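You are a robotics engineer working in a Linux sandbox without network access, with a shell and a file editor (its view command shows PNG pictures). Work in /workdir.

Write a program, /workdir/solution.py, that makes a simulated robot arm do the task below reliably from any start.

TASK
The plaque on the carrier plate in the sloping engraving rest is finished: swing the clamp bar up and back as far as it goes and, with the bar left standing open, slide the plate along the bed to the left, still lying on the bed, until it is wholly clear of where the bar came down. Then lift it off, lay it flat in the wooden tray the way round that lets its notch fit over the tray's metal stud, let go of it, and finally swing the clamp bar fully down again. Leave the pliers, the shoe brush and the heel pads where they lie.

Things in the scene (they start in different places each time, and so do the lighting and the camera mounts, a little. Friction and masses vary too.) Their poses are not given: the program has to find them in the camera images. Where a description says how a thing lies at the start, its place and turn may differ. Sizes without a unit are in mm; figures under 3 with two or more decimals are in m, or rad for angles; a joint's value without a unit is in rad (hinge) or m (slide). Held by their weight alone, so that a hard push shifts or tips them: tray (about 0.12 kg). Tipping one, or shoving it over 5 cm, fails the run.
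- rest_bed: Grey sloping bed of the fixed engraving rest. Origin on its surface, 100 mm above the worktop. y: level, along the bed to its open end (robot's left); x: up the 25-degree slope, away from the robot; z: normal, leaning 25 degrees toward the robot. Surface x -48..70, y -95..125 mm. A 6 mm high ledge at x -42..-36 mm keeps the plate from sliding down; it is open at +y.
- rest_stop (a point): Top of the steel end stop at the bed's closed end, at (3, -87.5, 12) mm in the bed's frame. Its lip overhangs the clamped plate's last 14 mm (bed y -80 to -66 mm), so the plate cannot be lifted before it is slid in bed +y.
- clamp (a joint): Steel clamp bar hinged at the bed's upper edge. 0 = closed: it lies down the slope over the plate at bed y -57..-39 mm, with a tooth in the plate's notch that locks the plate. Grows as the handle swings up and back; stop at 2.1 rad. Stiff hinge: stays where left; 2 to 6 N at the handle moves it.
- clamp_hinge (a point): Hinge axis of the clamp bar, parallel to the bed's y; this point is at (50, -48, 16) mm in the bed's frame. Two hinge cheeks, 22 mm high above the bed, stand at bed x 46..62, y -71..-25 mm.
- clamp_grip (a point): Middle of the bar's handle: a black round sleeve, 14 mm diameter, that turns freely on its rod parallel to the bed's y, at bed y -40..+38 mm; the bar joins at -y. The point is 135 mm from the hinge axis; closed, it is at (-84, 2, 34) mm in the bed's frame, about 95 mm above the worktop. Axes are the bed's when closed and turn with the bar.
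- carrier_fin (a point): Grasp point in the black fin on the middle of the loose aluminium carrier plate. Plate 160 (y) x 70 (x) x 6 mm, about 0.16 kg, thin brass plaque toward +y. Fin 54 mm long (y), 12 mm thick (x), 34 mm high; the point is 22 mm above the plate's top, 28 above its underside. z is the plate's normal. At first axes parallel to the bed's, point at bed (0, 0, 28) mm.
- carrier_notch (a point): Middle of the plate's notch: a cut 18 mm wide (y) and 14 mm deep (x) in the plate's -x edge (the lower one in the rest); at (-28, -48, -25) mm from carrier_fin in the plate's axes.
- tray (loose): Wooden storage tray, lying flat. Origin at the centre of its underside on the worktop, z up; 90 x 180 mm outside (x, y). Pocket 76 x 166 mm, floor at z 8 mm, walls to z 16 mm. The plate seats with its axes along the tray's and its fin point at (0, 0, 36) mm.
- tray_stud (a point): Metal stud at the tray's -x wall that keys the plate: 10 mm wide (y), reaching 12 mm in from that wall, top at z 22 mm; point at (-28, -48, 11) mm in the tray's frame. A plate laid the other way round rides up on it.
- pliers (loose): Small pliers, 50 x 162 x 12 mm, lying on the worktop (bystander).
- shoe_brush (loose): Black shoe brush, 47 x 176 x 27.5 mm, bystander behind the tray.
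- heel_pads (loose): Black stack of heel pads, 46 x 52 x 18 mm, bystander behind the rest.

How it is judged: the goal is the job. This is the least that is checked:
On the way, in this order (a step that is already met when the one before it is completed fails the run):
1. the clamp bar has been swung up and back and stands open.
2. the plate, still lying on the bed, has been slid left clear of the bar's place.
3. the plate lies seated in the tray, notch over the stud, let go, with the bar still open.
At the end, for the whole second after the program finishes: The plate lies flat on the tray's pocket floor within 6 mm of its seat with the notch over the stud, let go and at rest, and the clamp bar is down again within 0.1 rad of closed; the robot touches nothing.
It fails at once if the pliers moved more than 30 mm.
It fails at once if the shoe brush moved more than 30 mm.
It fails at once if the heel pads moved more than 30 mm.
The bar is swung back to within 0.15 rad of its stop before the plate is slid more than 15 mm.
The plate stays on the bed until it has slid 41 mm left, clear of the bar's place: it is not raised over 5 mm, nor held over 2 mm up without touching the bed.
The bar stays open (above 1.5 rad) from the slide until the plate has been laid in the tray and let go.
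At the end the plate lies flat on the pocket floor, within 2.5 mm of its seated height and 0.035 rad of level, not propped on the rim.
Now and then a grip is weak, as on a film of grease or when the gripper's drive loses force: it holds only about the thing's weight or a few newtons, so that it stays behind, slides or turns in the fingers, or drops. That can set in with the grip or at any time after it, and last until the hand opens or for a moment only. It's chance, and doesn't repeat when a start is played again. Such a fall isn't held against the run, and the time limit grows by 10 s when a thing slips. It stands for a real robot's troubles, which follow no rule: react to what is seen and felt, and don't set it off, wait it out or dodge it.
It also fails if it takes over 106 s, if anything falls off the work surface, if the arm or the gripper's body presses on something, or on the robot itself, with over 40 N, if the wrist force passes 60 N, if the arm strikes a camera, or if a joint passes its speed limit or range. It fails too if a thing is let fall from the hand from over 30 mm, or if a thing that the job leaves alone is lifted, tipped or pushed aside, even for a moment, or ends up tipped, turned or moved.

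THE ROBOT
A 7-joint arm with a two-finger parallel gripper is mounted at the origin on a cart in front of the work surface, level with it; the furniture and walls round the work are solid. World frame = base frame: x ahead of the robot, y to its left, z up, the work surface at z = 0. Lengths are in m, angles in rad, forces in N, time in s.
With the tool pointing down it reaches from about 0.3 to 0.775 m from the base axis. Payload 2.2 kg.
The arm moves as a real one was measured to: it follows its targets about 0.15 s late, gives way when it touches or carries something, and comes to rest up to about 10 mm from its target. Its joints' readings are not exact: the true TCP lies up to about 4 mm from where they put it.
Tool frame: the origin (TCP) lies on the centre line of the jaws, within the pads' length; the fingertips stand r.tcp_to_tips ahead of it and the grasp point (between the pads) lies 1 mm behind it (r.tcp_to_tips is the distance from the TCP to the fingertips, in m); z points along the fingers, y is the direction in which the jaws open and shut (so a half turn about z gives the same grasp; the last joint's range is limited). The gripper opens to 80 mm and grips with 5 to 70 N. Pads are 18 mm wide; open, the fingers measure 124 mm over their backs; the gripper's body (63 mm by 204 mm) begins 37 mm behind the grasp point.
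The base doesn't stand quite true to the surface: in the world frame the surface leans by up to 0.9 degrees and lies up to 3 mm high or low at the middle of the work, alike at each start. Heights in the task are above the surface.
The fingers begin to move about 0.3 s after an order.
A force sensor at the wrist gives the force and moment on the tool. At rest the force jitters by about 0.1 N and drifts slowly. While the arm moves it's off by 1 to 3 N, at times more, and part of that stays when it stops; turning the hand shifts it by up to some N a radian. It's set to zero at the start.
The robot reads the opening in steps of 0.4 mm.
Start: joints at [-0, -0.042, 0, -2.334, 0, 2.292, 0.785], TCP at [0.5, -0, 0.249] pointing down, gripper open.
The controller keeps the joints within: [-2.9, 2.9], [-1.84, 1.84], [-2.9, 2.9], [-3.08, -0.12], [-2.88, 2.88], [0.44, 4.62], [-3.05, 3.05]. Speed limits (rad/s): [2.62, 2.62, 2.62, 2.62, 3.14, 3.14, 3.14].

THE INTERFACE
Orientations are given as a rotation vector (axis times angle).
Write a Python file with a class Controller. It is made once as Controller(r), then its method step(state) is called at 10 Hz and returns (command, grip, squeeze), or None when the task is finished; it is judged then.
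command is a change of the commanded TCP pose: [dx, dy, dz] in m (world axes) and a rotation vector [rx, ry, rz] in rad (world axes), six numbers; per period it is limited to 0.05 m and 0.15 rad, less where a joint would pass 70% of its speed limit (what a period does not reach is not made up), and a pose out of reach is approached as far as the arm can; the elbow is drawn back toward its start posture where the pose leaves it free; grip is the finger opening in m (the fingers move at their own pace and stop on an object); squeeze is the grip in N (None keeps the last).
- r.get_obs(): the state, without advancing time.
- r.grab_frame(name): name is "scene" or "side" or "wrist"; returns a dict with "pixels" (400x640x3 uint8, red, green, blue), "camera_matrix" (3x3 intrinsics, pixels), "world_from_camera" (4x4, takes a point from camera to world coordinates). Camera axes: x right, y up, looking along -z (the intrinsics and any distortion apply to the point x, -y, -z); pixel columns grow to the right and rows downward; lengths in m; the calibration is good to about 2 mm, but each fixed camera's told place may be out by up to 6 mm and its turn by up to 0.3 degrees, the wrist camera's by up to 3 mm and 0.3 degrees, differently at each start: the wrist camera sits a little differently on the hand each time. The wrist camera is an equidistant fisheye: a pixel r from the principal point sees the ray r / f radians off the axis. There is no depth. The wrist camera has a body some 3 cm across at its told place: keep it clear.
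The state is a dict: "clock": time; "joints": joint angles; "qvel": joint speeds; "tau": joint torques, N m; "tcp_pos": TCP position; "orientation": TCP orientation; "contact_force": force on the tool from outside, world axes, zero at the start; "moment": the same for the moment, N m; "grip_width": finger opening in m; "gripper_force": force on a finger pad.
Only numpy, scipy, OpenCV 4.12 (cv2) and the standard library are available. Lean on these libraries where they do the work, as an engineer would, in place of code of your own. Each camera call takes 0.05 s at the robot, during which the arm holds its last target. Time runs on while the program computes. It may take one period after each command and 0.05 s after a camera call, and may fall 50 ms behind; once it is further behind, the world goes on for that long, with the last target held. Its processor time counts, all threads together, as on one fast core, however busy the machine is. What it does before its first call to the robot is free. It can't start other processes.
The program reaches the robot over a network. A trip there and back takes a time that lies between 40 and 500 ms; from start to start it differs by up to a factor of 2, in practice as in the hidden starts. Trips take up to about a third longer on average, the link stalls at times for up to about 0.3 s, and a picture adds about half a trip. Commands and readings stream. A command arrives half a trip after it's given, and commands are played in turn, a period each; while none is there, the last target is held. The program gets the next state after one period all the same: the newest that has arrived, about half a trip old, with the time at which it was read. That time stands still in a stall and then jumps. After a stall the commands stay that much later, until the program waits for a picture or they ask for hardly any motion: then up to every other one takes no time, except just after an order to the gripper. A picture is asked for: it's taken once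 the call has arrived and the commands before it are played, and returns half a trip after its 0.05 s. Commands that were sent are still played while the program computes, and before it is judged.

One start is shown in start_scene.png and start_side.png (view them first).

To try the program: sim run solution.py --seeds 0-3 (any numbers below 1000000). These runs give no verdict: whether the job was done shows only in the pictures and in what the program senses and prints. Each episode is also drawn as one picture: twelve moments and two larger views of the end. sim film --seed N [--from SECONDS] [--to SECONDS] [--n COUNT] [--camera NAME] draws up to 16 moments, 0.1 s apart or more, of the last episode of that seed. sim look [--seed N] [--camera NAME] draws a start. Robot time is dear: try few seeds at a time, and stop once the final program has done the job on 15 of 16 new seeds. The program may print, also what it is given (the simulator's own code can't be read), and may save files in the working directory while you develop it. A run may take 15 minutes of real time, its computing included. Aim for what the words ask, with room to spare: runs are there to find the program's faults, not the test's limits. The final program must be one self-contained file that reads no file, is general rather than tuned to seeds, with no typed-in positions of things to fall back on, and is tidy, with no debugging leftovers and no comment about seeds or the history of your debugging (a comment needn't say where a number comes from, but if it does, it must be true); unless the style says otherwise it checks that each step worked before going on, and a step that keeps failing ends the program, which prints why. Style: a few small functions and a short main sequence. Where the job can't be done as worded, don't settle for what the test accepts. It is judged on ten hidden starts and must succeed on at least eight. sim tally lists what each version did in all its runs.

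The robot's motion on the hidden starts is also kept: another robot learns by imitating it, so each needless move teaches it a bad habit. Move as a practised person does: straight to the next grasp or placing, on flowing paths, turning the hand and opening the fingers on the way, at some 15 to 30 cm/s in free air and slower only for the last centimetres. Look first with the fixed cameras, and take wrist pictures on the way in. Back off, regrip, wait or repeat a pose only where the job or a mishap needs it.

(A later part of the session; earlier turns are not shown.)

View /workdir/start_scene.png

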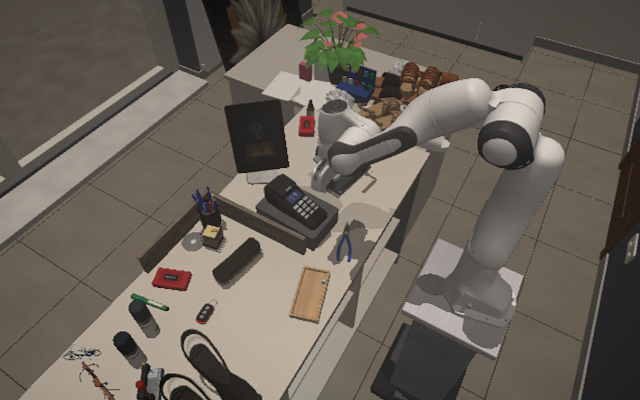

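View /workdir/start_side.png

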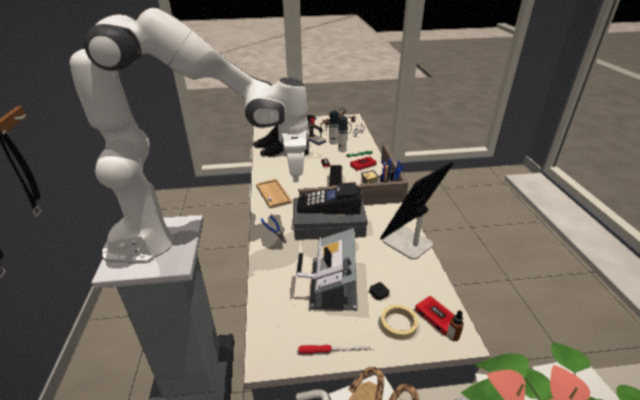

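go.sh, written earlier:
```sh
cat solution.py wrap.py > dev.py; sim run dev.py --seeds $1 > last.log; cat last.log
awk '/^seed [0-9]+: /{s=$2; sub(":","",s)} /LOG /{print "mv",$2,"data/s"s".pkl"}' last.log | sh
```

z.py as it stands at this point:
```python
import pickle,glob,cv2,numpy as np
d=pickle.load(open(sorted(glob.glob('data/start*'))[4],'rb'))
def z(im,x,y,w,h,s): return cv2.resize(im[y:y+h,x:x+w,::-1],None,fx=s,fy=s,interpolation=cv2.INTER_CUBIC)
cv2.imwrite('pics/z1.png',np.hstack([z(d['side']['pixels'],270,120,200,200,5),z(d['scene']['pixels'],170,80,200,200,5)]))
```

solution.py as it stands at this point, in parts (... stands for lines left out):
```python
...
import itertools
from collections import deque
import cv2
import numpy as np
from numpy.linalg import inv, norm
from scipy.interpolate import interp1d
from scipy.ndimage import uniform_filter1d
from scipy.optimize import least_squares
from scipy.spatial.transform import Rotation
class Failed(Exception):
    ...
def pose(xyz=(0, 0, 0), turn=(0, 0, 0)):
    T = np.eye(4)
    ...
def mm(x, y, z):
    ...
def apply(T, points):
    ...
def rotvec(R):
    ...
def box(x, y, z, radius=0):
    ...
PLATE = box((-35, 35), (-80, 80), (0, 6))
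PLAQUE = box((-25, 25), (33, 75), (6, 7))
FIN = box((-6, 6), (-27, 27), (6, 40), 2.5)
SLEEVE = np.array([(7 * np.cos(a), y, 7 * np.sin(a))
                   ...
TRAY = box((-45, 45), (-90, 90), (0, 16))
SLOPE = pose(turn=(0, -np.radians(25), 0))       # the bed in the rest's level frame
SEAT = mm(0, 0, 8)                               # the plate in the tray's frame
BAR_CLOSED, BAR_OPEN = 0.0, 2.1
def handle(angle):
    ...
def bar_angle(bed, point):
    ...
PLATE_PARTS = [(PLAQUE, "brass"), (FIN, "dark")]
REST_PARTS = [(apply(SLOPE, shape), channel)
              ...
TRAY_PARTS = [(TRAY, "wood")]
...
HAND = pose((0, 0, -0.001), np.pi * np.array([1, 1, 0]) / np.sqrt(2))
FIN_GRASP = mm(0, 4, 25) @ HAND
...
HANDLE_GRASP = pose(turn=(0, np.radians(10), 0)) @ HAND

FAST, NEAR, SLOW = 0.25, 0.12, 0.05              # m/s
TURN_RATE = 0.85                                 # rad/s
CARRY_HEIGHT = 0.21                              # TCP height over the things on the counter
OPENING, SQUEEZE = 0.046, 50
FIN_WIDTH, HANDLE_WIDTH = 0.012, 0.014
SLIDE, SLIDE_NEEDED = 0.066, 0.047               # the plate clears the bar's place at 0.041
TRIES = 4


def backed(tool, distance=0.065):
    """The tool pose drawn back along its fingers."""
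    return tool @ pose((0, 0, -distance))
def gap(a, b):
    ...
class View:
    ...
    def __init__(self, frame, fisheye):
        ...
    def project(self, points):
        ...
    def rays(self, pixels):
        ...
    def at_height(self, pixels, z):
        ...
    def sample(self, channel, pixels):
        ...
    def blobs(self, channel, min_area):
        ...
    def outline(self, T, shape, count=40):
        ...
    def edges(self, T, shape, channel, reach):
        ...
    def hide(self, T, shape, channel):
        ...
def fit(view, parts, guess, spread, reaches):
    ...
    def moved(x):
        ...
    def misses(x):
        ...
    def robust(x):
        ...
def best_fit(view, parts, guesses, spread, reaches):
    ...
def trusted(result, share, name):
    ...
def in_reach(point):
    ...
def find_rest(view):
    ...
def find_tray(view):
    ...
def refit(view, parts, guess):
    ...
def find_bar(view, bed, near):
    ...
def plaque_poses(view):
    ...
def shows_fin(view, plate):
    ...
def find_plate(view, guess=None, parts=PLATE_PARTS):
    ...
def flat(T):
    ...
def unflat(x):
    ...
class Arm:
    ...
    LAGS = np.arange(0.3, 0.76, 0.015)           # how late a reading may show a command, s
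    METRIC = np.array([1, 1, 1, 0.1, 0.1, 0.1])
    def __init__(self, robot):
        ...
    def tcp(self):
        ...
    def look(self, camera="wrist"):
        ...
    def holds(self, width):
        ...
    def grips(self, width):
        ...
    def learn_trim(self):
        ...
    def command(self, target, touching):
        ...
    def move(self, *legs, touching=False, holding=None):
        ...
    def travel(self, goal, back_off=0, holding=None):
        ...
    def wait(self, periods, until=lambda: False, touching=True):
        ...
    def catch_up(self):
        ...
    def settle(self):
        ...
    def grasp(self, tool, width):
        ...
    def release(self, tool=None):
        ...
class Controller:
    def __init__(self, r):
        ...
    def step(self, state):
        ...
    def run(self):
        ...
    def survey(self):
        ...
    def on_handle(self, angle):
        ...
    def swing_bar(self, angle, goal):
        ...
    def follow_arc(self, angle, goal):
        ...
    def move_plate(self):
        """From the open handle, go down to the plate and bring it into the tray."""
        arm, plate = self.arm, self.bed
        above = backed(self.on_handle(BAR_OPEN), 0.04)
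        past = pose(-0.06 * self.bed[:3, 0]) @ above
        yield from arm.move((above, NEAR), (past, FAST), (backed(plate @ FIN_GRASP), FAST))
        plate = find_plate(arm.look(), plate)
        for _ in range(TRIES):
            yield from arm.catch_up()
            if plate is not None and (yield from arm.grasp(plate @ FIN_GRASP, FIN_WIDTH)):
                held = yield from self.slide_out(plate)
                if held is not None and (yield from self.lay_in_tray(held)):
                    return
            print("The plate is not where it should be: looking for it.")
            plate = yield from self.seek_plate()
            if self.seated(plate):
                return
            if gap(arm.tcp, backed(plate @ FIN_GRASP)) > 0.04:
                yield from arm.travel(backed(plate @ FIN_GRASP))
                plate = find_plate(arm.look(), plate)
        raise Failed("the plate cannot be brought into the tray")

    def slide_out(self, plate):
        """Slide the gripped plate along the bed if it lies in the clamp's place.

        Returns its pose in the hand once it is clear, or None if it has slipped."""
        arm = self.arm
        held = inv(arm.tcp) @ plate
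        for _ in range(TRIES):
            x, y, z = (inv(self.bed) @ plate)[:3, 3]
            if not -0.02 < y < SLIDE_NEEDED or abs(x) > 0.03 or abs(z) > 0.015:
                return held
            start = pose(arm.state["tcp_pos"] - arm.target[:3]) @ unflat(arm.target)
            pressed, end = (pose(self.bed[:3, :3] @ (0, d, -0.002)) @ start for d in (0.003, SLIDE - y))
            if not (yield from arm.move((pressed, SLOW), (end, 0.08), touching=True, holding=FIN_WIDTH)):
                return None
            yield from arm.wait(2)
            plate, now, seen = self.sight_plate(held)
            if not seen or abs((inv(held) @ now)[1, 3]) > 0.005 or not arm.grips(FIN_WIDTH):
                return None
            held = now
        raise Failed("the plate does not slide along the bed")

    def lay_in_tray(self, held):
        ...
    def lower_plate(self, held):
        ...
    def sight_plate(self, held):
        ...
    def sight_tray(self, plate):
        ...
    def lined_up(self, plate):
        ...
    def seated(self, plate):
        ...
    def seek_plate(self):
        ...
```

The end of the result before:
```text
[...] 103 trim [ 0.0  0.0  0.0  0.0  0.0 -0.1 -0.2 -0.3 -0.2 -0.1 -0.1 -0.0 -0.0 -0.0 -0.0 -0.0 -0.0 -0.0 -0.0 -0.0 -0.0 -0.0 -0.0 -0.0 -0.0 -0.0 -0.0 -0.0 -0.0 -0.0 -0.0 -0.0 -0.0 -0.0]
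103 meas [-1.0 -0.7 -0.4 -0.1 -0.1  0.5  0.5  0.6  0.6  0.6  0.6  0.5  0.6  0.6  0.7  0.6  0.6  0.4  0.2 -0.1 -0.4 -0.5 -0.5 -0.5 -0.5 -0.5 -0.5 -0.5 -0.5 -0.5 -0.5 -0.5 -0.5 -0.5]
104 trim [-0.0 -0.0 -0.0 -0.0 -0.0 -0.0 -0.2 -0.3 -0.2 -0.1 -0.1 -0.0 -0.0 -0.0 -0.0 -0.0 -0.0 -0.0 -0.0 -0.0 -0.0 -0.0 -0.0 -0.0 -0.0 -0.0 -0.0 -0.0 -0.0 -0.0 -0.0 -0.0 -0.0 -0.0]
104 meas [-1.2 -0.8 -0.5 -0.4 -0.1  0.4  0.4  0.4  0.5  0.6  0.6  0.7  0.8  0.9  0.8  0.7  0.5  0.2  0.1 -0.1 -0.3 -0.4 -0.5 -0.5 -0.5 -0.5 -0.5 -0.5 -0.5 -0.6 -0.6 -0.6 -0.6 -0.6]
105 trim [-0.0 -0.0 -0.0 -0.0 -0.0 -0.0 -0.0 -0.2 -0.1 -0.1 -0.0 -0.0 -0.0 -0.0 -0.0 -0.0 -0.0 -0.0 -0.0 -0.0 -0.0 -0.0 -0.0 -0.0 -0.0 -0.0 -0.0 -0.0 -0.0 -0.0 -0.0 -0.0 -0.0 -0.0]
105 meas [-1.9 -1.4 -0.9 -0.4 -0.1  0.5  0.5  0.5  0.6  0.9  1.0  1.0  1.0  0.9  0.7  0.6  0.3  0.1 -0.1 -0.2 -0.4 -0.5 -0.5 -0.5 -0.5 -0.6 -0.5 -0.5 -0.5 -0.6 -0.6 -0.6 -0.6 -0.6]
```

```bash
cd /workdir; cat > cl.py <<'E'
from solution import *
import pickle,sys
def dist(P,lo,hi): return norm(np.maximum(0,np.maximum(np.array(lo)-P,P-np.array(hi))),axis=1).min()
for s in sys.argv[1:]:
    L=pickle.load(open(f'data/s{s}.pkl','rb')); B=L['bed']; r={}
    H=apply(B@handle(2.1),np.array([(0,y,0) for y in np.linspace(-.042,.04,30)]))
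    bar=apply(B@mm(50,0,16)@pose(turn=(0,2.1,0)),np.array([(x,-.039,z) for x in np.linspace(0,-.134,40) for z in (-.006,.006,.018*x/-.134)]))
    fin=apply(B,FIN); first=True
    for tag,st,*_ in L['steps']:
        T=inv(pose(st['tcp_pos'],st['orientation'])); w=st['grip_width']*500
        body=lambda P:dist(apply(T,P)*1000,(-31.5,-102,-110),(31.5,102,-38))
        fing=lambda P:dist(abs(apply(T,P)*1000*(1,1,0))+apply(T,P)*(0,0,1000),(0,w,-38),(10,w+18,8))
        def up(k,v): r[k]=min(r.get(k,999),round(v))
        if tag.startswith('move_plate'):
            first=False; up('body-handle',body(H)-7 if w<20 or 'grasp' in tag else 999); up('body-bar',body(bar))
            if w>22: up('finger-handle',fing(H)-7)
        elif first: up('body-fin',body(fin))
        elif w>22 and ('travel'==tag[:6] or 'grasp/move' in tag): up('return finger-handle',fing(H)-7)
    P=[f for f in L['fits'] if f[1][0][1]=='brass' and len(f[1])==1][0][3]
    print(s,r,'slid',round((inv(B)@P)[1,3]*1000))
E
python3 cl.py 100 101 102 103 104 105 106 107 15 17
```

```text
100 {'body-fin': 17, 'body-handle': 1, 'body-bar': 9, 'finger-handle': 3, 'return finger-handle': 10} slid 57
101 {'body-fin': 16, 'body-handle': 10, 'body-bar': 9, 'finger-handle': 2, 'return finger-handle': 11} slid 54
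102 {'body-fin': 17, 'body-handle': 7, 'body-bar': 9, 'finger-handle': 6, 'return finger-handle': 12} slid 60
103 {'body-fin': 12, 'body-handle': 6, 'body-bar': 10, 'finger-handle': 6, 'return finger-handle': 13} slid 57
104 {'body-fin': 17, 'body-handle': 4, 'body-bar': 9, 'finger-handle': 0, 'return finger-handle': 13} slid 61
105 {'body-fin': 15, 'body-handle': 7, 'body-bar': 8, 'finger-handle': 4, 'return finger-handle': 15} slid 60
106 {'body-fin': 17, 'body-handle': 11, 'body-bar': 10, 'finger-handle': 3, 'return finger-handle': 13} slid 56
107 {'body-fin': 16, 'body-handle': 4, 'body-bar': 9, 'finger-handle': 3, 'return finger-handle': 14} slid 53
15 {'body-fin': 17, 'body-handle': 4, 'body-bar': 10, 'finger-handle': 6, 'return finger-handle': 17} slid 60
17 {'body-fin': 16, 'body-handle': 8, 'body-bar': 10, 'finger-handle': 2, 'return finger-handle': 13} slid 54
```

```bash
cd /workdir; python3 - <<'E'
s=open('cl.py').read()
s=s.replace("def up(k,v): r[k]=min(r.get(k,999),round(v))","""def up(k,v):
            if v<r.get(k,(999,))[0]: r[k]=(round(v),tag[-16:],(apply(inv(B),st['tcp_pos'])*1000).round().astype(int).tolist())""")
s=s.replace("            if w>22: up('finger-handle'","""            if 'lay_in_tray/travel' in tag:
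                Q=apply(inv(T)@inv(FIN_GRASP),np.array([(x,y,0) for x in (-.035,0,.035) for y in np.linspace(-.08,.08,17)]))
                top=np.interp(Q[:,0],[.49,.52,.645],[.07,.1,.157]); up('term',1000*norm(np.c_[np.maximum(0,np.maximum(-.015-Q[:,1],Q[:,1]-.095)),np.maximum(0,Q[:,2]-top),np.maximum(0,.49-Q[:,0])],axis=1).min())
            if w>22: up('finger-handle'""")
s=s.replace("print(s,r,","print(s,(B[:2,3]*1000).round(),{k:v for k,v in r.items() if k in('body-handle','finger-handle','term')},")
open('cl.py','w').write(s)
E
python3 cl.py 100 101 102 103 104 105 106 107 15 17 2 1 0 19
```

```text
100 [ 545. -335.] {'body-handle': (1, 'plate/grasp/move', [24, 4, 103]), 'finger-handle': (3, 'move_plate/move', [99, -3, 146]), 'term': (52, 'tray/travel/move', [-161, 484, 106])} slid 57
101 [ 571. -267.] {'body-handle': (10, 'plate/grasp/move', [39, 0, 114]), 'finger-handle': (2, 'move_plate/move', [87, -4, 143]), 'term': (67, 'tray/travel/move', [-35, 493, 89])} slid 54
102 [ 538. -245.] {'body-handle': (7, 'plate/grasp/move', [27, 5, 111]), 'finger-handle': (6, 'move_plate/move', [99, -3, 149]), 'term': (50, 'tray/travel/move', [63, 449, 95])} slid 60
103 [ 424. -257.] {'body-handle': (6, 'tray/travel/move', [17, 73, 61]), 'finger-handle': (6, 'move_plate/move', [101, -7, 150]), 'term': (82, 'tray/travel/move', [149, 489, -5])} slid 57
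104 [ 542. -283.] {'body-handle': (4, 'plate/grasp/move', [23, 5, 105]), 'finger-handle': (0, 'move_plate/move', [91, -2, 144]), 'term': (65, 'tray/travel/move', [4, 240, 113])} slid 61
105 [ 520. -282.] {'body-handle': (7, 'tray/travel/move', [23, 82, 70]), 'finger-handle': (4, 'move_plate/move', [103, -5, 147]), 'term': (48, 'tray/travel/move', [97, 460, 80])} slid 60
106 [ 495. -331.] {'body-handle': (11, 'tray/travel/move', [24, 91, 71]), 'finger-handle': (3, 'move_plate/move', [99, -6, 147]), 'term': (73, 'tray/travel/move', [-41, 488, 70])} slid 56
107 [ 486. -344.] {'body-handle': (4, 'tray/travel/move', [23, 79, 59]), 'finger-handle': (3, 'move_plate/move', [97, -5, 148]), 'term': (81, 'tray/travel/move', [72, 591, 15])} slid 53
15 [ 473. -224.] {'body-handle': (4, 'tray/travel/move', [20, 69, 45]), 'finger-handle': (6, 'move_plate/move', [82, -2, 141]), 'term': (70, 'tray/travel/move', [3, 65, 24])} slid 60
17 [ 456. -336.] {'body-handle': (8, 'tray/travel/move', [27, 86, 65]), 'finger-handle': (2, 'move_plate/move', [95, -4, 147]), 'term': (60, 'tray/travel/move', [60, 559, 54])} slid 54
2 [ 622. -245.] {'body-handle': (3, 'plate/grasp/move', [34, 1, 108]), 'finger-handle': (3, 'move_plate/move', [103, -1, 146])} slid 57
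1 [ 558. -216.] {'body-handle': (5, 'lay_in_tray/move', [21, 77, 52]), 'finger-handle': (1, 'move_plate/move', [96, -5, 146])} slid 54
0 [ 597. -237.] {'body-handle': (3, 'plate/grasp/move', [18, 3, 99]), 'finger-handle': (3, 'move_plate/move', [87, 0, 145])} slid 59
19 [ 589. -220.] {'body-handle': (4, 'plate/grasp/move', [20, 5, 102]), 'finger-handle': (2, 'move_plate/move', [103, 1, 145]), 'term': (28, 'tray/travel/move', [28, 116, 91])} slid 59
```

```bash
cd /workdir; python3 - <<'E'
s=open('solution.py').read()
def rep(a,b):
    global s
    assert s.count(a)==1,a
    s=s.replace(a,b)
rep('''        above = backed(self.on_handle(BAR_OPEN), 0.04)
        past = pose(-0.06 * self.bed[:3, 0]) @ above
''','''        above = backed(self.on_handle(BAR_OPEN), 0.05)
        past = self.bed @ mm(40, 4, 165) @ HAND  # the hand's body comes down in front of the handle
''')
rep("SLIDE, SLIDE_NEEDED = 0.066,","SLIDE, SLIDE_NEEDED = 0.074,")
rep("(end, 0.08), touching","(end, 0.09), touching")
open('solution.py','w').write(s)
E
sed -n '395,600p' solution.py; sh go.sh 110-113 | grep -v -e drawn -e LOG -e printed; python3 sm.py 11{0..3}; python3 cl.py 11{0..3}
```

```text
        for target in path[5::5]:
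            if holding and not self.holds(holding):
                return False
            yield self.command(target, touching)
        return True

    def travel(self, goal, back_off=0, holding=None):
        """Draw back along the fingers, then pass over the things on the counter to the goal."""
        clear = backed(unflat(self.target), back_off)
        a, b = flat(clear), flat(goal)
        distance = norm((b - a)[:2])
        over = [a + (b - a) * 0.04 / distance, b + (a - b) * 0.08 / distance] if distance > 0.12 else []
        for point in over:
            point[2] = max(point[2], CARRY_HEIGHT)
        legs = [(clear, NEAR), *[(unflat(point), FAST) for point in over], (goal, FAST)]
        return (yield from self.move(*legs, holding=holding))

    def wait(self, periods, until=lambda: False, touching=True):
        for _ in range(periods):
            if until():
                break
            yield self.command(self.target, touching)

    def catch_up(self):
        """Make up for motion that the joints' speed limits have cut short."""
        yield from self.wait(20, lambda: gap(self.tcp, unflat(self.target)) < 0.025, touching=False)

    def settle(self):
        """Let the arm come to rest against what it touches."""
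        yield from self.wait(4)
        yield from self.wait(6, lambda: norm(self.state["qvel"][[1, 3]]) < 0.04)

    def grasp(self, tool, width):
        """Come down the last stretch and close; True if the thing is firmly held."""
        yield from self.move((backed(tool, 0.02), NEAR), (tool, 1.5 * SLOW))
        self.opening = 0
        yield from self.wait(5, touching=False)
        yield from self.wait(15, lambda: self.state["grip_width"] < width + 0.003)
        yield from self.wait(2, lambda: self.grips(width))
        return self.grips(width)

    def release(self, tool=None):
        """Open the fingers while easing off any push, by moving the target to the given pose."""
        self.opening = OPENING
        for target in np.linspace(self.target, self.target if tool is None else flat(tool), 5)[1:]:
            yield self.command(target, True)


# ---------------------------------------------------------------- the job

class Controller:
    def __init__(self, r):
        self.arm = Arm(r)
        self.bed = self.tray = self.mount = None
        self.job = self.run()

    def step(self, state):
        self.arm.state = state
        try:
            return next(self.job, None)
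        except Failed as reason:
            print("Stopped:", reason)
            return None

    def run(self):
        yield from self.survey()
        yield from self.swing_bar(BAR_CLOSED, BAR_OPEN)
        yield from self.move_plate()
        yield from self.arm.travel(backed(self.on_handle(BAR_OPEN)), 0.04)
        yield from self.swing_bar(BAR_OPEN, BAR_CLOSED)
        print("Done: the plate lies in the tray and the clamp is closed.")

    def survey(self):
        """Find the rest and the tray, then go over the handle for a closer look at the rest."""
        arm = self.arm
        rest, tray = find_rest(arm.look("side")), find_tray(arm.look("scene"))
        self.mount = inv(arm.tcp) @ arm.look().camera
        closer, share = refit(arm.view, REST_PARTS, rest)
        rest = closer if share > 0.5 else rest
        closer, share = refit(arm.view, TRAY_PARTS, tray)
        self.tray = closer if share > 0.5 else tray
        arm.opening = OPENING
        yield from arm.move((backed(rest @ SLOPE @ handle(BAR_CLOSED) @ HANDLE_GRASP), FAST))
        self.bed = trusted(refit(arm.look(), REST_PARTS, rest), 0.45, "engraving rest") @ SLOPE

    def on_handle(self, angle):
        return self.bed @ handle(angle) @ HANDLE_GRASP

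    def swing_bar(self, angle, goal):
        """From above the handle, swing the bar against its stop at goal and let go."""
        arm = self.arm
        for _ in range(TRIES):
            if (yield from arm.grasp(self.on_handle(angle), HANDLE_WIDTH)):
                angle = yield from self.follow_arc(angle, goal)
            # Near the open stop the jaws fix the bar's angle. Near the closed one the
            # handle could have slipped up the fingers, so that end is checked by eye.
            felt_open = goal == BAR_OPEN and angle > goal - 0.05 and arm.holds(HANDLE_WIDTH)
            yield from arm.release(arm.tcp if abs(angle - goal) < 0.05 else None)
            if felt_open:
                return
            yield from arm.travel(backed(self.on_handle(angle)), 0.04)
            angle = find_bar(arm.look(), self.bed, angle)
            if abs(angle - goal) < 0.05:
                return
            print(f"The bar stands at {angle:.2f} rad: taking its handle again.")
            yield from arm.move((backed(self.on_handle(angle), 0.05), NEAR))
        raise Failed("the clamp bar cannot be swung to its stop")

    def follow_arc(self, angle, goal):
        """Lead the gripped handle round and a little past the stop; returns the angle reached."""
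        arm = self.arm
        offset = arm.state["tcp_pos"] - self.on_handle(angle)[:3, 3]
        arc = np.linspace(angle, goal + 0.06 * np.sign(goal - angle), 24)[1:]
        legs = [(pose(offset) @ self.on_handle(a), 0.15 if abs(a - goal) > 0.15 else 0.07) for a in arc]
        if (yield from arm.move(*legs, touching=True, holding=HANDLE_WIDTH)):
            yield from arm.settle()
        return np.clip(bar_angle(self.bed, arm.state["tcp_pos"] - offset), BAR_CLOSED, BAR_OPEN)

    def move_plate(self):
        """From the open handle, go down to the plate and bring it into the tray."""
        arm, plate = self.arm, self.bed
        above = backed(self.on_handle(BAR_OPEN), 0.05)
        past = self.bed @ mm(40, 4, 165) @ HAND  # the hand's body comes down in front of the handle
        yield from arm.move((above, NEAR), (past, FAST), (backed(plate @ FIN_GRASP), FAST))
        plate = find_plate(arm.look(), plate)
        for _ in range(TRIES):
            yield from arm.catch_up()
            if plate is not None and (yield from arm.grasp(plate @ FIN_GRASP, FIN_WIDTH)):
                held = yield from self.slide_out(plate)
                if held is not None and (yield from self.lay_in_tray(held)):
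                    return
            print("The plate is not where it should be: looking for it.")
            plate = yield from self.seek_plate()
            if self.seated(plate):
                return
            if gap(arm.tcp, backed(plate @ FIN_GRASP)) > 0.04:
                yield from arm.travel(backed(plate @ FIN_GRASP))
                plate = find_plate(arm.look(), plate)
        raise Failed("the plate cannot be brought into the tray")

    def slide_out(self, plate):
        """Slide the gripped plate along the bed if it lies in the clamp's place.

        Returns its pose in the hand once it is clear, or None if it has slipped."""
        arm = self.arm
        held = inv(arm.tcp) @ plate
        for _ in range(TRIES):
            x, y, z = (inv(self.bed) @ plate)[:3, 3]
            if not -0.02 < y < SLIDE_NEEDED or abs(x) > 0.03 or abs(z) > 0.015:
                return held
            start = pose(arm.state["tcp_pos"] - arm.target[:3]) @ unflat(arm.target)
            pressed, end = (pose(self.bed[:3, :3] @ (0, d, -0.002)) @ start for d in (0.003, SLIDE - y))
            if not (yield from arm.move((pressed, SLOW), (end, 0.09), touching=True, holding=FIN_WIDTH)):
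                return None
            yield from arm.wait(2)
            plate, now, seen = self.sight_plate(held)
            if not seen or abs((inv(held) @ now)[1, 3]) > 0.005 or not arm.grips(FIN_WIDTH):
                return None
            held = now
        raise Failed("the plate does not slide along the bed")

    def lay_in_tray(self, held):
        """Lift the plate, carry it over, seat it and let go; True if it then lies seated."""
        arm = self.arm
        beside = SEAT @ mm(25, -15, 70)          # from here the plate leaves the tray's rim in view
        for _ in range(TRIES):
            if not (yield from arm.travel(self.tray @ beside @ inv(held), 0.04, holding=FIN_WIDTH)):
                return False
            plate, held, _ = self.sight_plate(held)
            if not arm.holds(FIN_WIDTH):
                return False
            self.sight_tray(plate)
            if not (yield from self.lower_plate(held)):
                return False
            if (inv(self.tray @ SEAT) @ arm.tcp @ held)[2, 3] < 0.004:
                yield from arm.release(self.tray @ SEAT @ inv(held))
                plate, _, seen = self.sight_plate(held)
                self.sight_tray(plate)
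                return seen and self.seated(plate)
            print("The plate has caught on the tray: lifting it to aim again.")
        raise Failed("the plate does not go into the tray's pocket")

    def lower_plate(self, held):
        """Line the plate up just over the rim and press it down lightly; False if it is lost."""
        arm = self.arm
        high, over, down = (self.tray @ SEAT @ mm(0, 0, z) @ inv(held) for z in (36, 13, -4))
        yield from arm.catch_up()
        if not (yield from arm.move((high, NEAR), (over, SLOW), holding=FIN_WIDTH)):
            return False
        yield from arm.wait(20, lambda: self.lined_up(arm.tcp @ held), touching=False)
        if not (yield from arm.move((down, SLOW), touching=True, holding=FIN_WIDTH)):
            return False
        yield from arm.settle()
        return True

    def sight_plate(self, held):
        """The plate between the fingers: its pose in the world, in the hand, and whether it
        was seen. If not, the poses are the expected ones."""
        view = self.arm.look()
        tool = view.camera @ inv(self.mount)
        plate = find_plate(view, tool @ held, PLATE_PARTS[:1])
        if plate is None or gap(plate @ FIN_GRASP, tool) > 0.04:
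            return tool @ held, held, False
        return plate, inv(tool) @ plate, True

    def sight_tray(self, plate):
seed 110: ran (34.38 s, 0.06 s of it while the program computed)
  peaks (forces smoothed over 0.04 s; joint_speed as a share of its limit): {'wrist_N': 16.34, 'joint_speed': 0.55}
    Done: the plate lies in the tray and the clamp is closed.
seed 111: ran (33.44 s, 0.12 s of it while the program computed)
  peaks (forces smoothed over 0.04 s; joint_speed as a share of its limit): {'wrist_N': 17.52, 'joint_speed': 0.64}
    Done: the plate lies in the tray and the clamp is closed.
seed 112: ran (35.5 s, 0.1 s of it while the program computed)
  peaks (forces smoothed over 0.04 s; joint_speed as a share of its limit): {'wrist_N': 16.52, 'joint_speed': 0.66}
    Done: the plate lies in the tray and the clamp is closed.
seed 113: ran (34.23 s, 0.11 s of it while the program computed)
  peaks (forces smoothed over 0.04 s; joint_speed as a share of its limit): {'wrist_N': 15.8, 'joint_speed': 0.49}
    Done: the plate lies in the tray and the clamp is closed.
4 run
== seed 110 rest [ 558.2 -292.4  100.1] 1 tray [441.6 395.6  -7.0] -21 maxcpu 0.06 shares [0.94, 0.97, 0.94, 0.95, 1.0, 1.0, 0.6, 1.0, 0.65]
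   grasp@5.5(9) [-81.3   1.3  34.0] | swingF 16 | end [133.4   1.6 122.2] F12 | grasp@12.9(9) [ 1.6  2.9 27.3] | 
   slide dx 0.0..5.0 dz -0.6..0.3 dy 44 Fz -6..3 | hover(3) | seat [0.4 0.0 5.2] F[-0.2  1.5  0.6] | grasp@28.1(9) [136.0   1.7 121.8] | swingF 17 | end [-84.6   1.3  30.7] F17
   final plate [0.6 0.9 0.5] [ 0.1 -0.1 -0.6]
== seed 111 rest [ 465.0 -302.4   99.1] 5 tray [425.6 335.0  -7.7] 20 maxcpu 0.08 shares [0.97, 1.0, 0.97, 0.99, 1.0, 1.0, 0.57, 1.0, 0.62]
   grasp@5.2(9) [-81.2   0.4  33.8] | swingF 16 | end [132.8  -0.4 122.6] F9 | grasp@12.6(9) [ 1.8  2.2 26.6] | 
   slide dx -0.0..4.4 dz -1.3..0.0 dy 53 Fz 1..10 | hover(2) | seat [-0.4  0.0  5.2] F[-0.8  0.3  0.1] | grasp@27.2(9) [135.4   1.2 122.4] | swingF 14 | end [-84.9   1.8  31.4] F18
   final plate [0.4 0.8 0.5] [ 0.1 -0.2 -0.3]
== seed 112 rest [ 504.8 -331.2   99.6] -10 tray [429.2 421.4  -8.3] 30 maxcpu 0.07 shares [0.92, 1.0, 0.94, 0.91, 1.0, 1.0, 0.57, 1.0, 0.6]
   grasp@5.4(10) [-85.4   1.0  33.2] | swingF 17 | end [131.5  -0.1 122.0] F10 | grasp@13.0(10) [ 1.1  2.0 26.2] | 
   slide dx -0.0..4.5 dz -1.3..0.0 dy 48 Fz -2..6 | hover(2) | seat [-0.7 -0.0  6.7] F[-1.2 -0.9  5.1] | grasp@29.1(10) [131.1   2.1 118.8] | swingF 16 | end [-86.8   3.3  29.9] F2
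   final plate [0.7 0.9 0.9] [-0.1 -0.1 -0.6]
== seed 113 rest [ 601.0 -259.0   98.8] 3 tray [599.2 291.1  -7.1] 11 maxcpu 0.07 shares [0.97, 0.93, 0.93, 0.94, 1.0, 1.0, 0.6, 1.0, 0.62]
   grasp@5.8(9) [-81.5   1.3  33.4] | swingF 17 | end [133.4   1.3 121.0] F9 | grasp@13.4(10) [ 1.2  2.8 27.2] | 
   slide dx 0.0..5.5 dz -0.7..0.2 dy 35 Fz -4..6 | hover(3) | seat [-1.3 -0.4  5.1] F[-1.9 -0.7  2.4] | grasp@27.9(10) [134.1   2.6 122.9] | swingF 15 | end [-84.3   2.8  33.7] F15
   final plate [-0.9 -0.3  0.6] [ 0.2 -0.1 -0.5]
110 [ 558. -292.] {'body-handle': (17, 'tray/travel/move', [14, 87, 65]), 'finger-handle': (9, 'move_plate/move', [142, -3, 133]), 'term': (75, 'tray/travel/move', [10, 214, 110])} slid 66
111 [ 465. -302.] {'body-handle': (12, 'tray/travel/move', [17, 83, 65]), 'finger-handle': (12, 'move_plate/move', [139, -5, 130]), 'term': (117, 'tray/travel/move', [45, 350, 97])} slid 64
112 [ 505. -331.] {'body-handle': (19, 'tray/travel/move', [8, 78, 50]), 'finger-handle': (9, 'move_plate/move', [142, -3, 134]), 'term': (90, 'tray/travel/move', [-15, 249, 122])} slid 68
113 [ 601. -259.] {'body-handle': (15, 'tray/travel/move', [19, 89, 68]), 'finger-handle': (9, 'move_plate/move', [145, -4, 138]), 'term': (36, 'tray/travel/move', [74, 448, 86])} slid 67
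```

```bash
cd /workdir; md5sum solution.py; sim run solution.py --seeds 2000-2007 > f1.log; sim run solution.py --seeds 2008-2015 > f2.log; cat f1.log f2.log | grep -v -e drawn -e printed: | sed 's/peaks.*limit)://'
```

```text
006c9cfe67c93cb87d29baf8d3582e0a  solution.py
seed 2000: ran (33.67 s, 0.06 s of it while the program computed)
   {'wrist_N': 16.02, 'joint_speed': 0.54}
    Done: the plate lies in the tray and the clamp is closed.
seed 2001: ran (32.8 s, 0.05 s of it while the program computed)
   {'wrist_N': 15.67, 'joint_speed': 0.52}
    Done: the plate lies in the tray and the clamp is closed.
seed 2002: ran (33.46 s, 0.07 s of it while the program computed)
   {'wrist_N': 16.03, 'joint_speed': 0.56}
    Done: the plate lies in the tray and the clamp is closed.
seed 2003: ran (34.33 s, 0.06 s of it while the program computed)
   {'wrist_N': 16.57, 'joint_speed': 0.48}
    Done: the plate lies in the tray and the clamp is closed.
seed 2004: ran (33.39 s, 0.05 s of it while the program computed)
   {'wrist_N': 16.65, 'joint_speed': 0.61}
    Done: the plate lies in the tray and the clamp is closed.
seed 2005: ran (33.53 s)
   {'wrist_N': 17.03, 'joint_speed': 0.59}
    Done: the plate lies in the tray and the clamp is closed.
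seed 2006: ran (33.67 s)
   {'wrist_N': 15.79, 'joint_speed': 0.46}
    Done: the plate lies in the tray and the clamp is closed.
seed 2007: ran (33.9 s)
   {'wrist_N': 17.89, 'joint_speed': 0.6}
    Done: the plate lies in the tray and the clamp is closed.
8 run
seed 2008: ran (35.06 s, 0.05 s of it while the program computed)
   {'wrist_N': 15.23, 'joint_speed': 0.71}
    Done: the plate lies in the tray and the clamp is closed.
seed 2009: ran (33.99 s, 0.05 s of it while the program computed)
   {'wrist_N': 15.85, 'joint_speed': 0.68}
    Done: the plate lies in the tray and the clamp is closed.
seed 2010: ran (34.49 s)
   {'wrist_N': 19.74, 'joint_speed': 0.71}
    Done: the plate lies in the tray and the clamp is closed.
seed 2011: ran (33.57 s, 0.05 s of it while the program computed)
   {'wrist_N': 15.82, 'joint_speed': 0.66}
    Done: the plate lies in the tray and the clamp is closed.
seed 2012: ran (33.83 s)
   {'wrist_N': 16.03, 'joint_speed': 0.51}
    Done: the plate lies in the tray and the clamp is closed.
seed 2013: ran (33.92 s, 0.06 s of it while the program computed)
   {'wrist_N': 15.39, 'joint_speed': 0.54}
    Done: the plate lies in the tray and the clamp is closed.
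seed 2014: ran (33.59 s, 0.07 s of it while the program computed)
   {'wrist_N': 15.59, 'joint_speed': 0.58}
    Done: the plate lies in the tray and the clamp is closed.
seed 2015: ran (35.49 s, 0.06 s of it while the program computed)
   {'wrist_N': 15.94, 'joint_speed': 0.48}
    Done: the plate lies in the tray and the clamp is closed.
8 run
```

```bash
cd /workdir; python3 - <<'E'
import cv2,glob,numpy as np
T=[]
for s in range(2000,2016):
    im=cv2.imread(glob.glob(f'pics/film_*_{s}.png')[0])
    a,b=im[0:225,0:300],im[450:675,900:1200]
    up=lambda x:cv2.resize(x,(240,240),interpolation=cv2.INTER_CUBIC)
    t=np.vstack([np.hstack([up(a[100:200,85:185]),up(b[100:200,85:185])]),np.hstack([up(im[675+170:675+400,600+200:600+430]),up(im[675+100:675+400,200:500])])])
    cv2.putText(t,str(s),(4,18),0,.6,(0,255,0),2); T.append(t)
cv2.imwrite('pics/z1.png',np.vstack([np.hstack(T[i:i+4]) for i in range(0,16,4)]))
E
sim film --seed 2010 --from 8 --to 17 --n 16 --camera side; sim tally | tail -30
```

View /workdir/pics/z1.png

```text
picture: /workdir/pics/part_0_2010.png
versions 1-2: 9 runs
version 3, dev.py: 1 runs, on seeds 5; peak wrist force 19 N, highest fall 0 mm, largest shift of a thing to be left alone 0 mm
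version 4, dev.py: 4 runs, on seeds 0-3; peak wrist force 18 N, highest fall 0 mm, largest shift of a thing to be left alone 0 mm
version 5, dev.py: 1 runs, on seeds 10; peak wrist force 0 N, highest fall 0 mm, largest shift of a thing to be left alone 0 mm
version 6, cap.py: 24 runs, on seeds 10-33; peak wrist force 0 N, highest fall 0 mm, largest shift of a thing to be left alone 0 mm
version 7, dev.py: 4 runs, on seeds 14-17; peak wrist force 18 N, highest fall 0 mm, largest shift of a thing to be left alone 0 mm
version 8, dev.py: 1 runs, on seeds 10; peak wrist force 16 N, highest fall 8 mm, largest shift of a thing to be left alone 0 mm
version 9, dev.py: 2 runs, on seeds 18-19; peak wrist force 16 N, highest fall 36 mm, largest shift of a thing to be left alone 20 mm
version 10, dev.py: 2 runs, on seeds 20-21; peak wrist force 16 N, highest fall 130 mm, largest shift of a thing to be left alone 0 mm
version 11, dev.py: 8 runs, on seeds 100-107; peak wrist force 19 N, highest fall 0 mm, largest shift of a thing to be left alone 0 mm
version 12, dev.py: 4 runs, on seeds 102-105; peak wrist force 18 N, highest fall 0 mm, largest shift of a thing to be left alone 0 mm
version 13, dev.py: 4 runs, on seeds 110-113; peak wrist force 18 N, highest fall 0 mm, largest shift of a thing to be left alone 0 mm
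version 14, solution.py as it stands: 16 runs, on seeds 2000-2015; peak wrist force 20 N, highest fall 1 mm, largest shift of a thing to be left alone 0 mm
```

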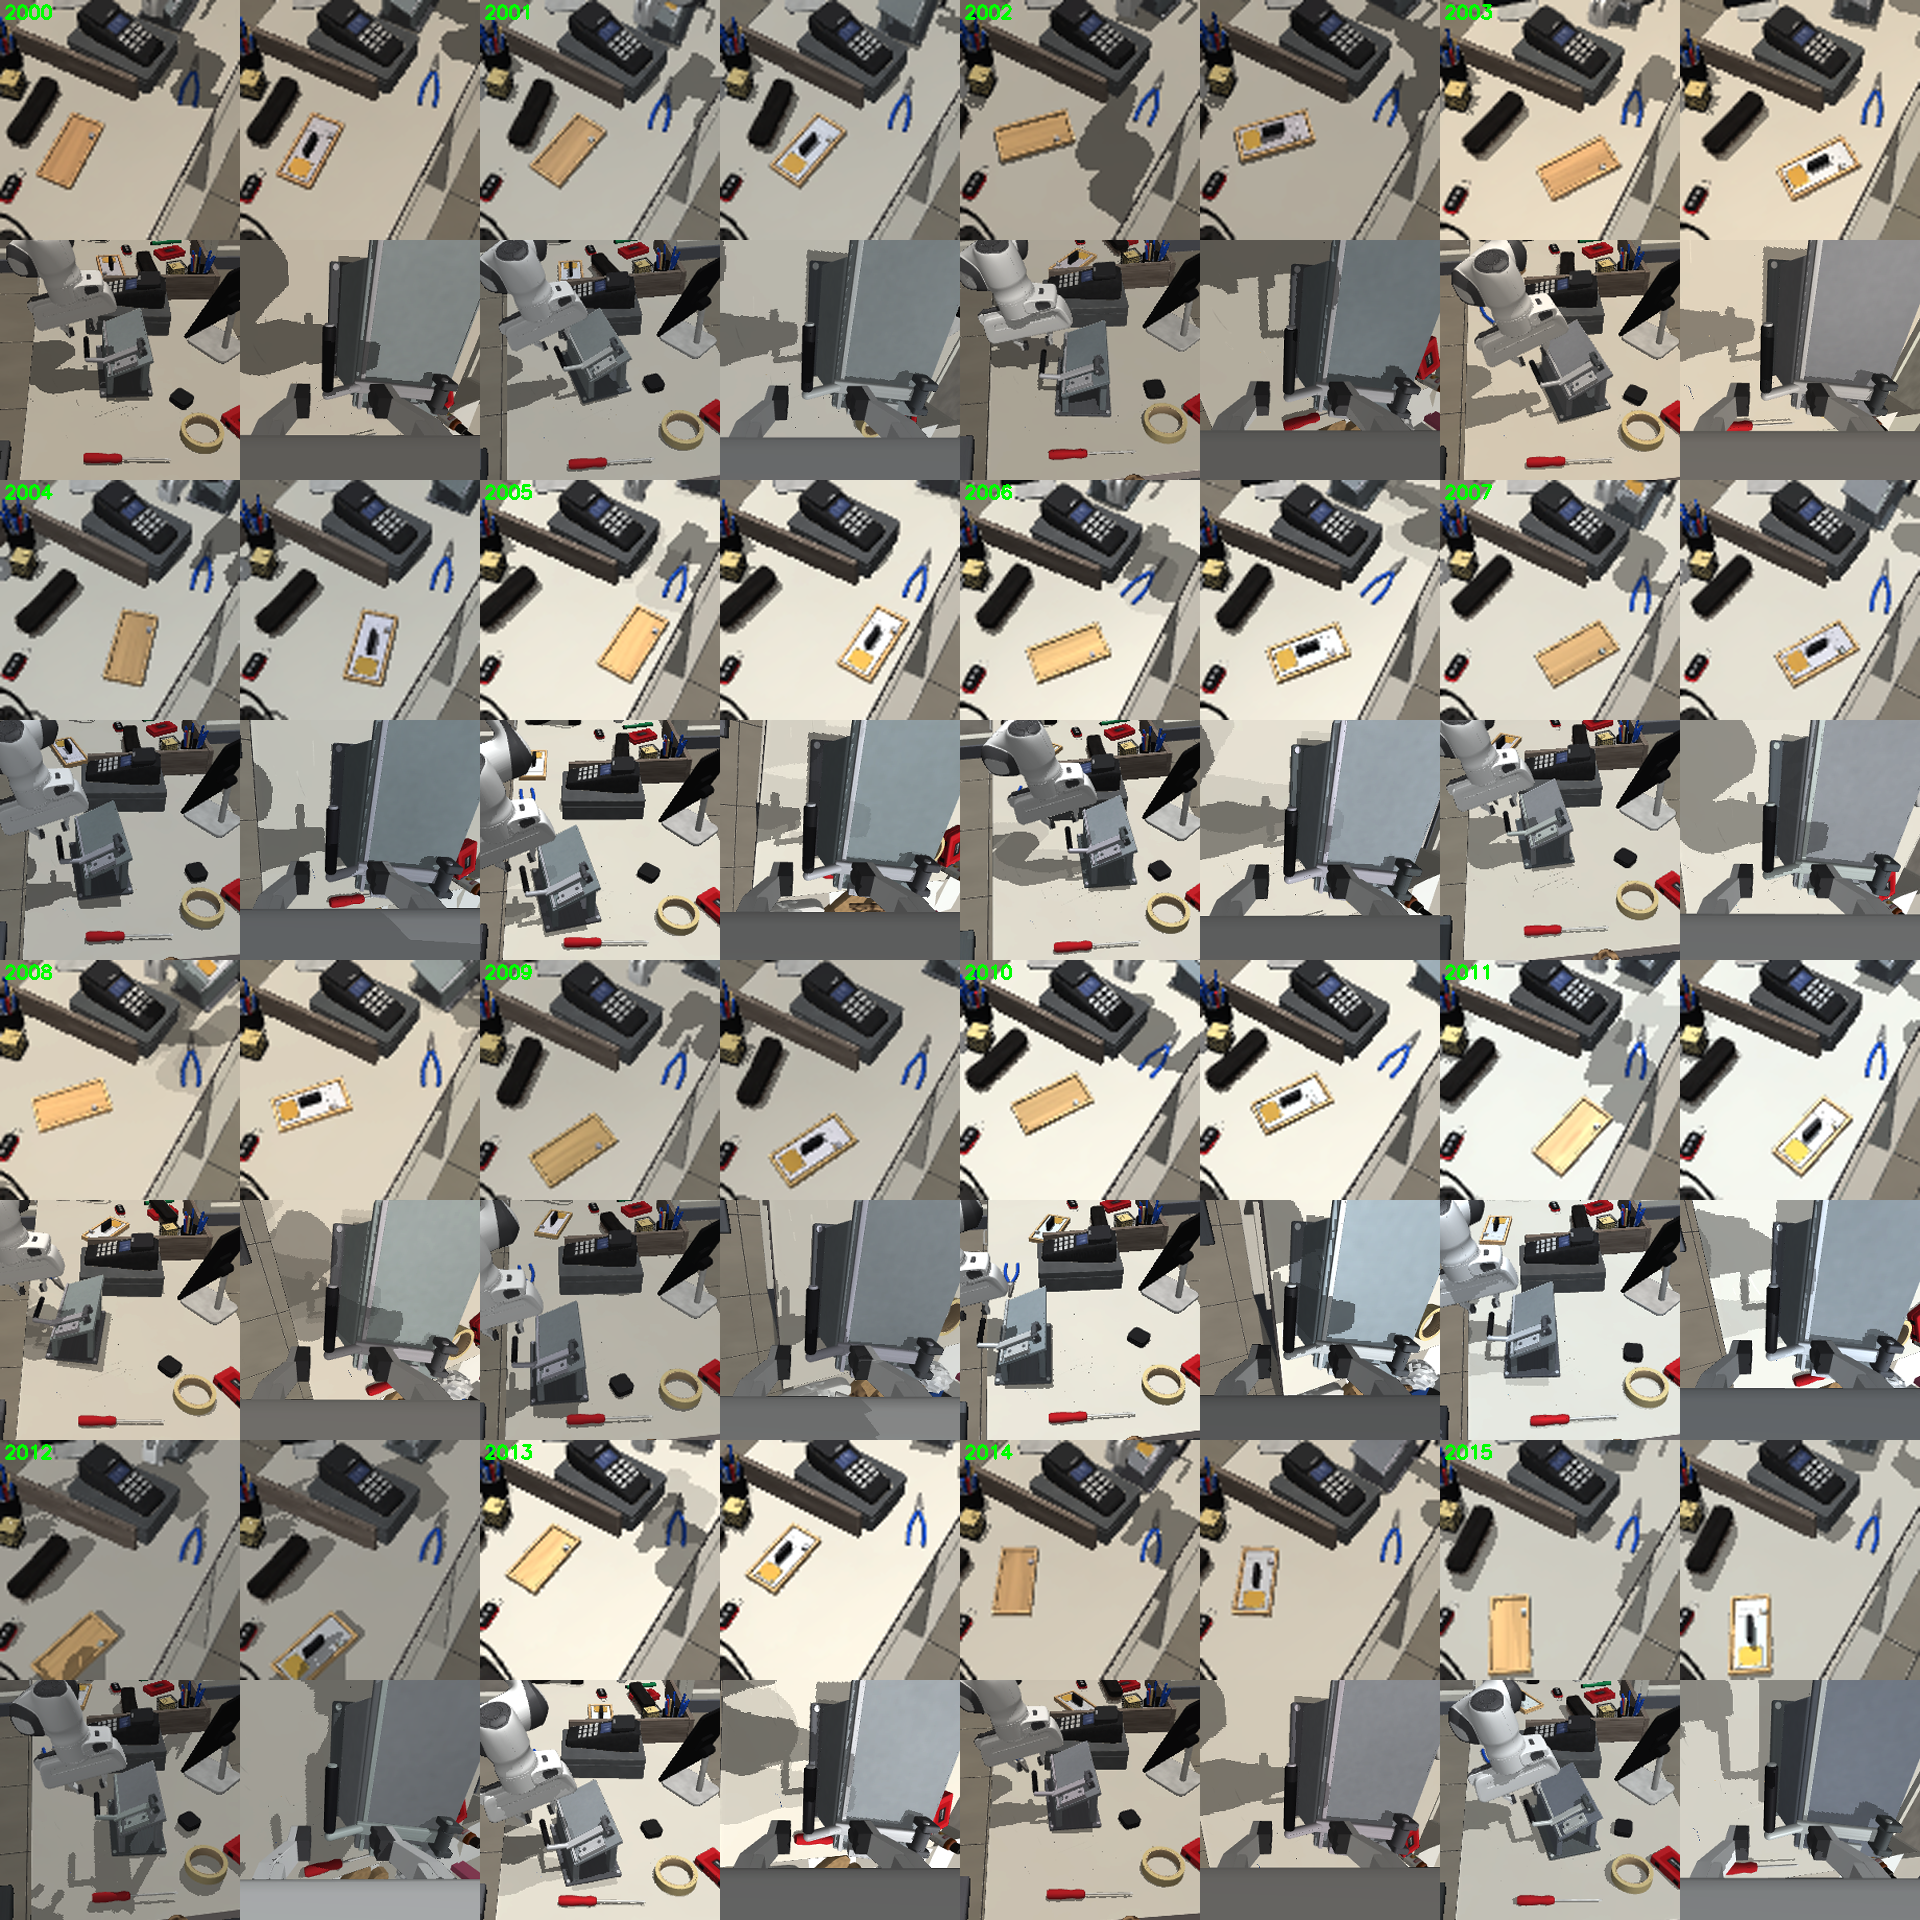

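View /workdir/pics/part_0_2010.png

```bash
cd /workdir; md5sum solution.py; wc -l solution.py; grep -n -i -e seed -e pickle -e 'open(' -e debug solution.py
```

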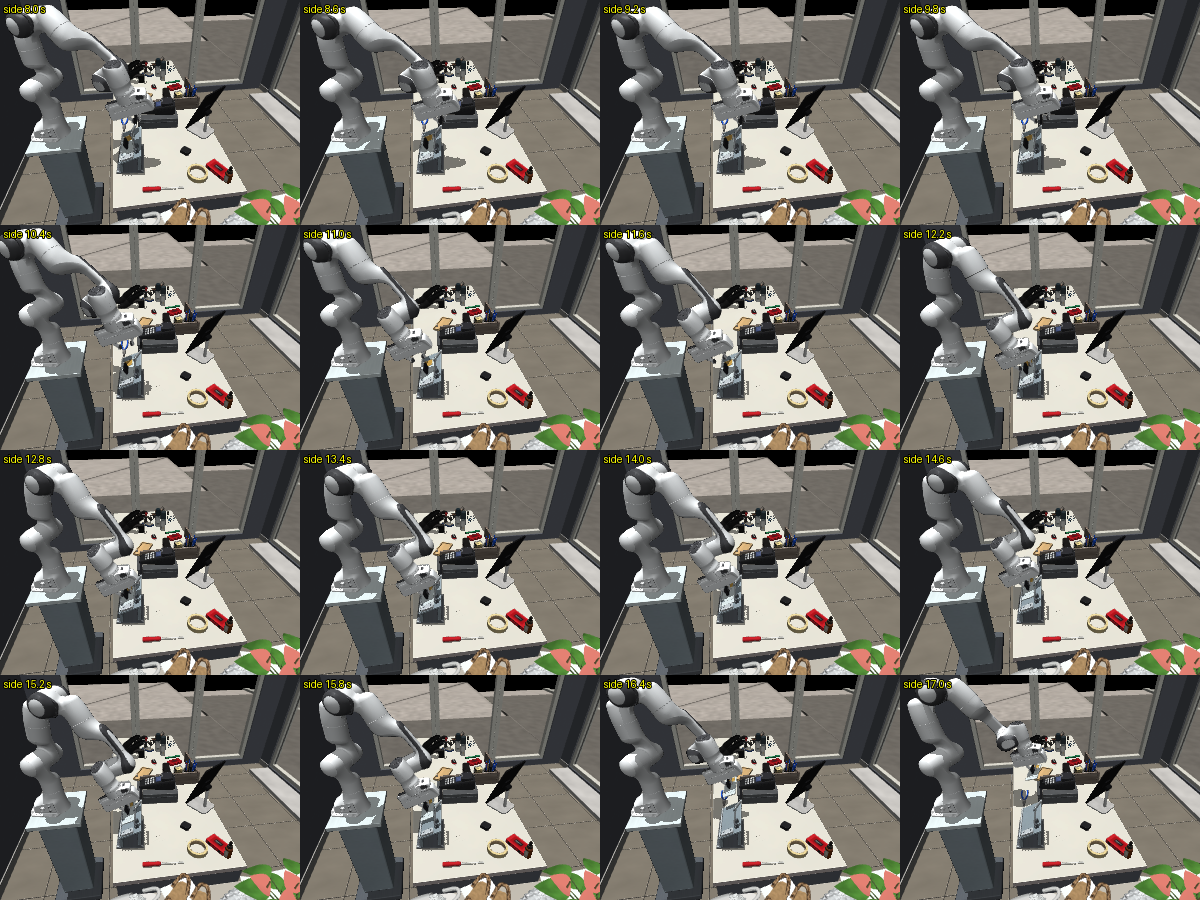

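```text
006c9cfe67c93cb87d29baf8d3582e0a  solution.py
625 solution.py
```

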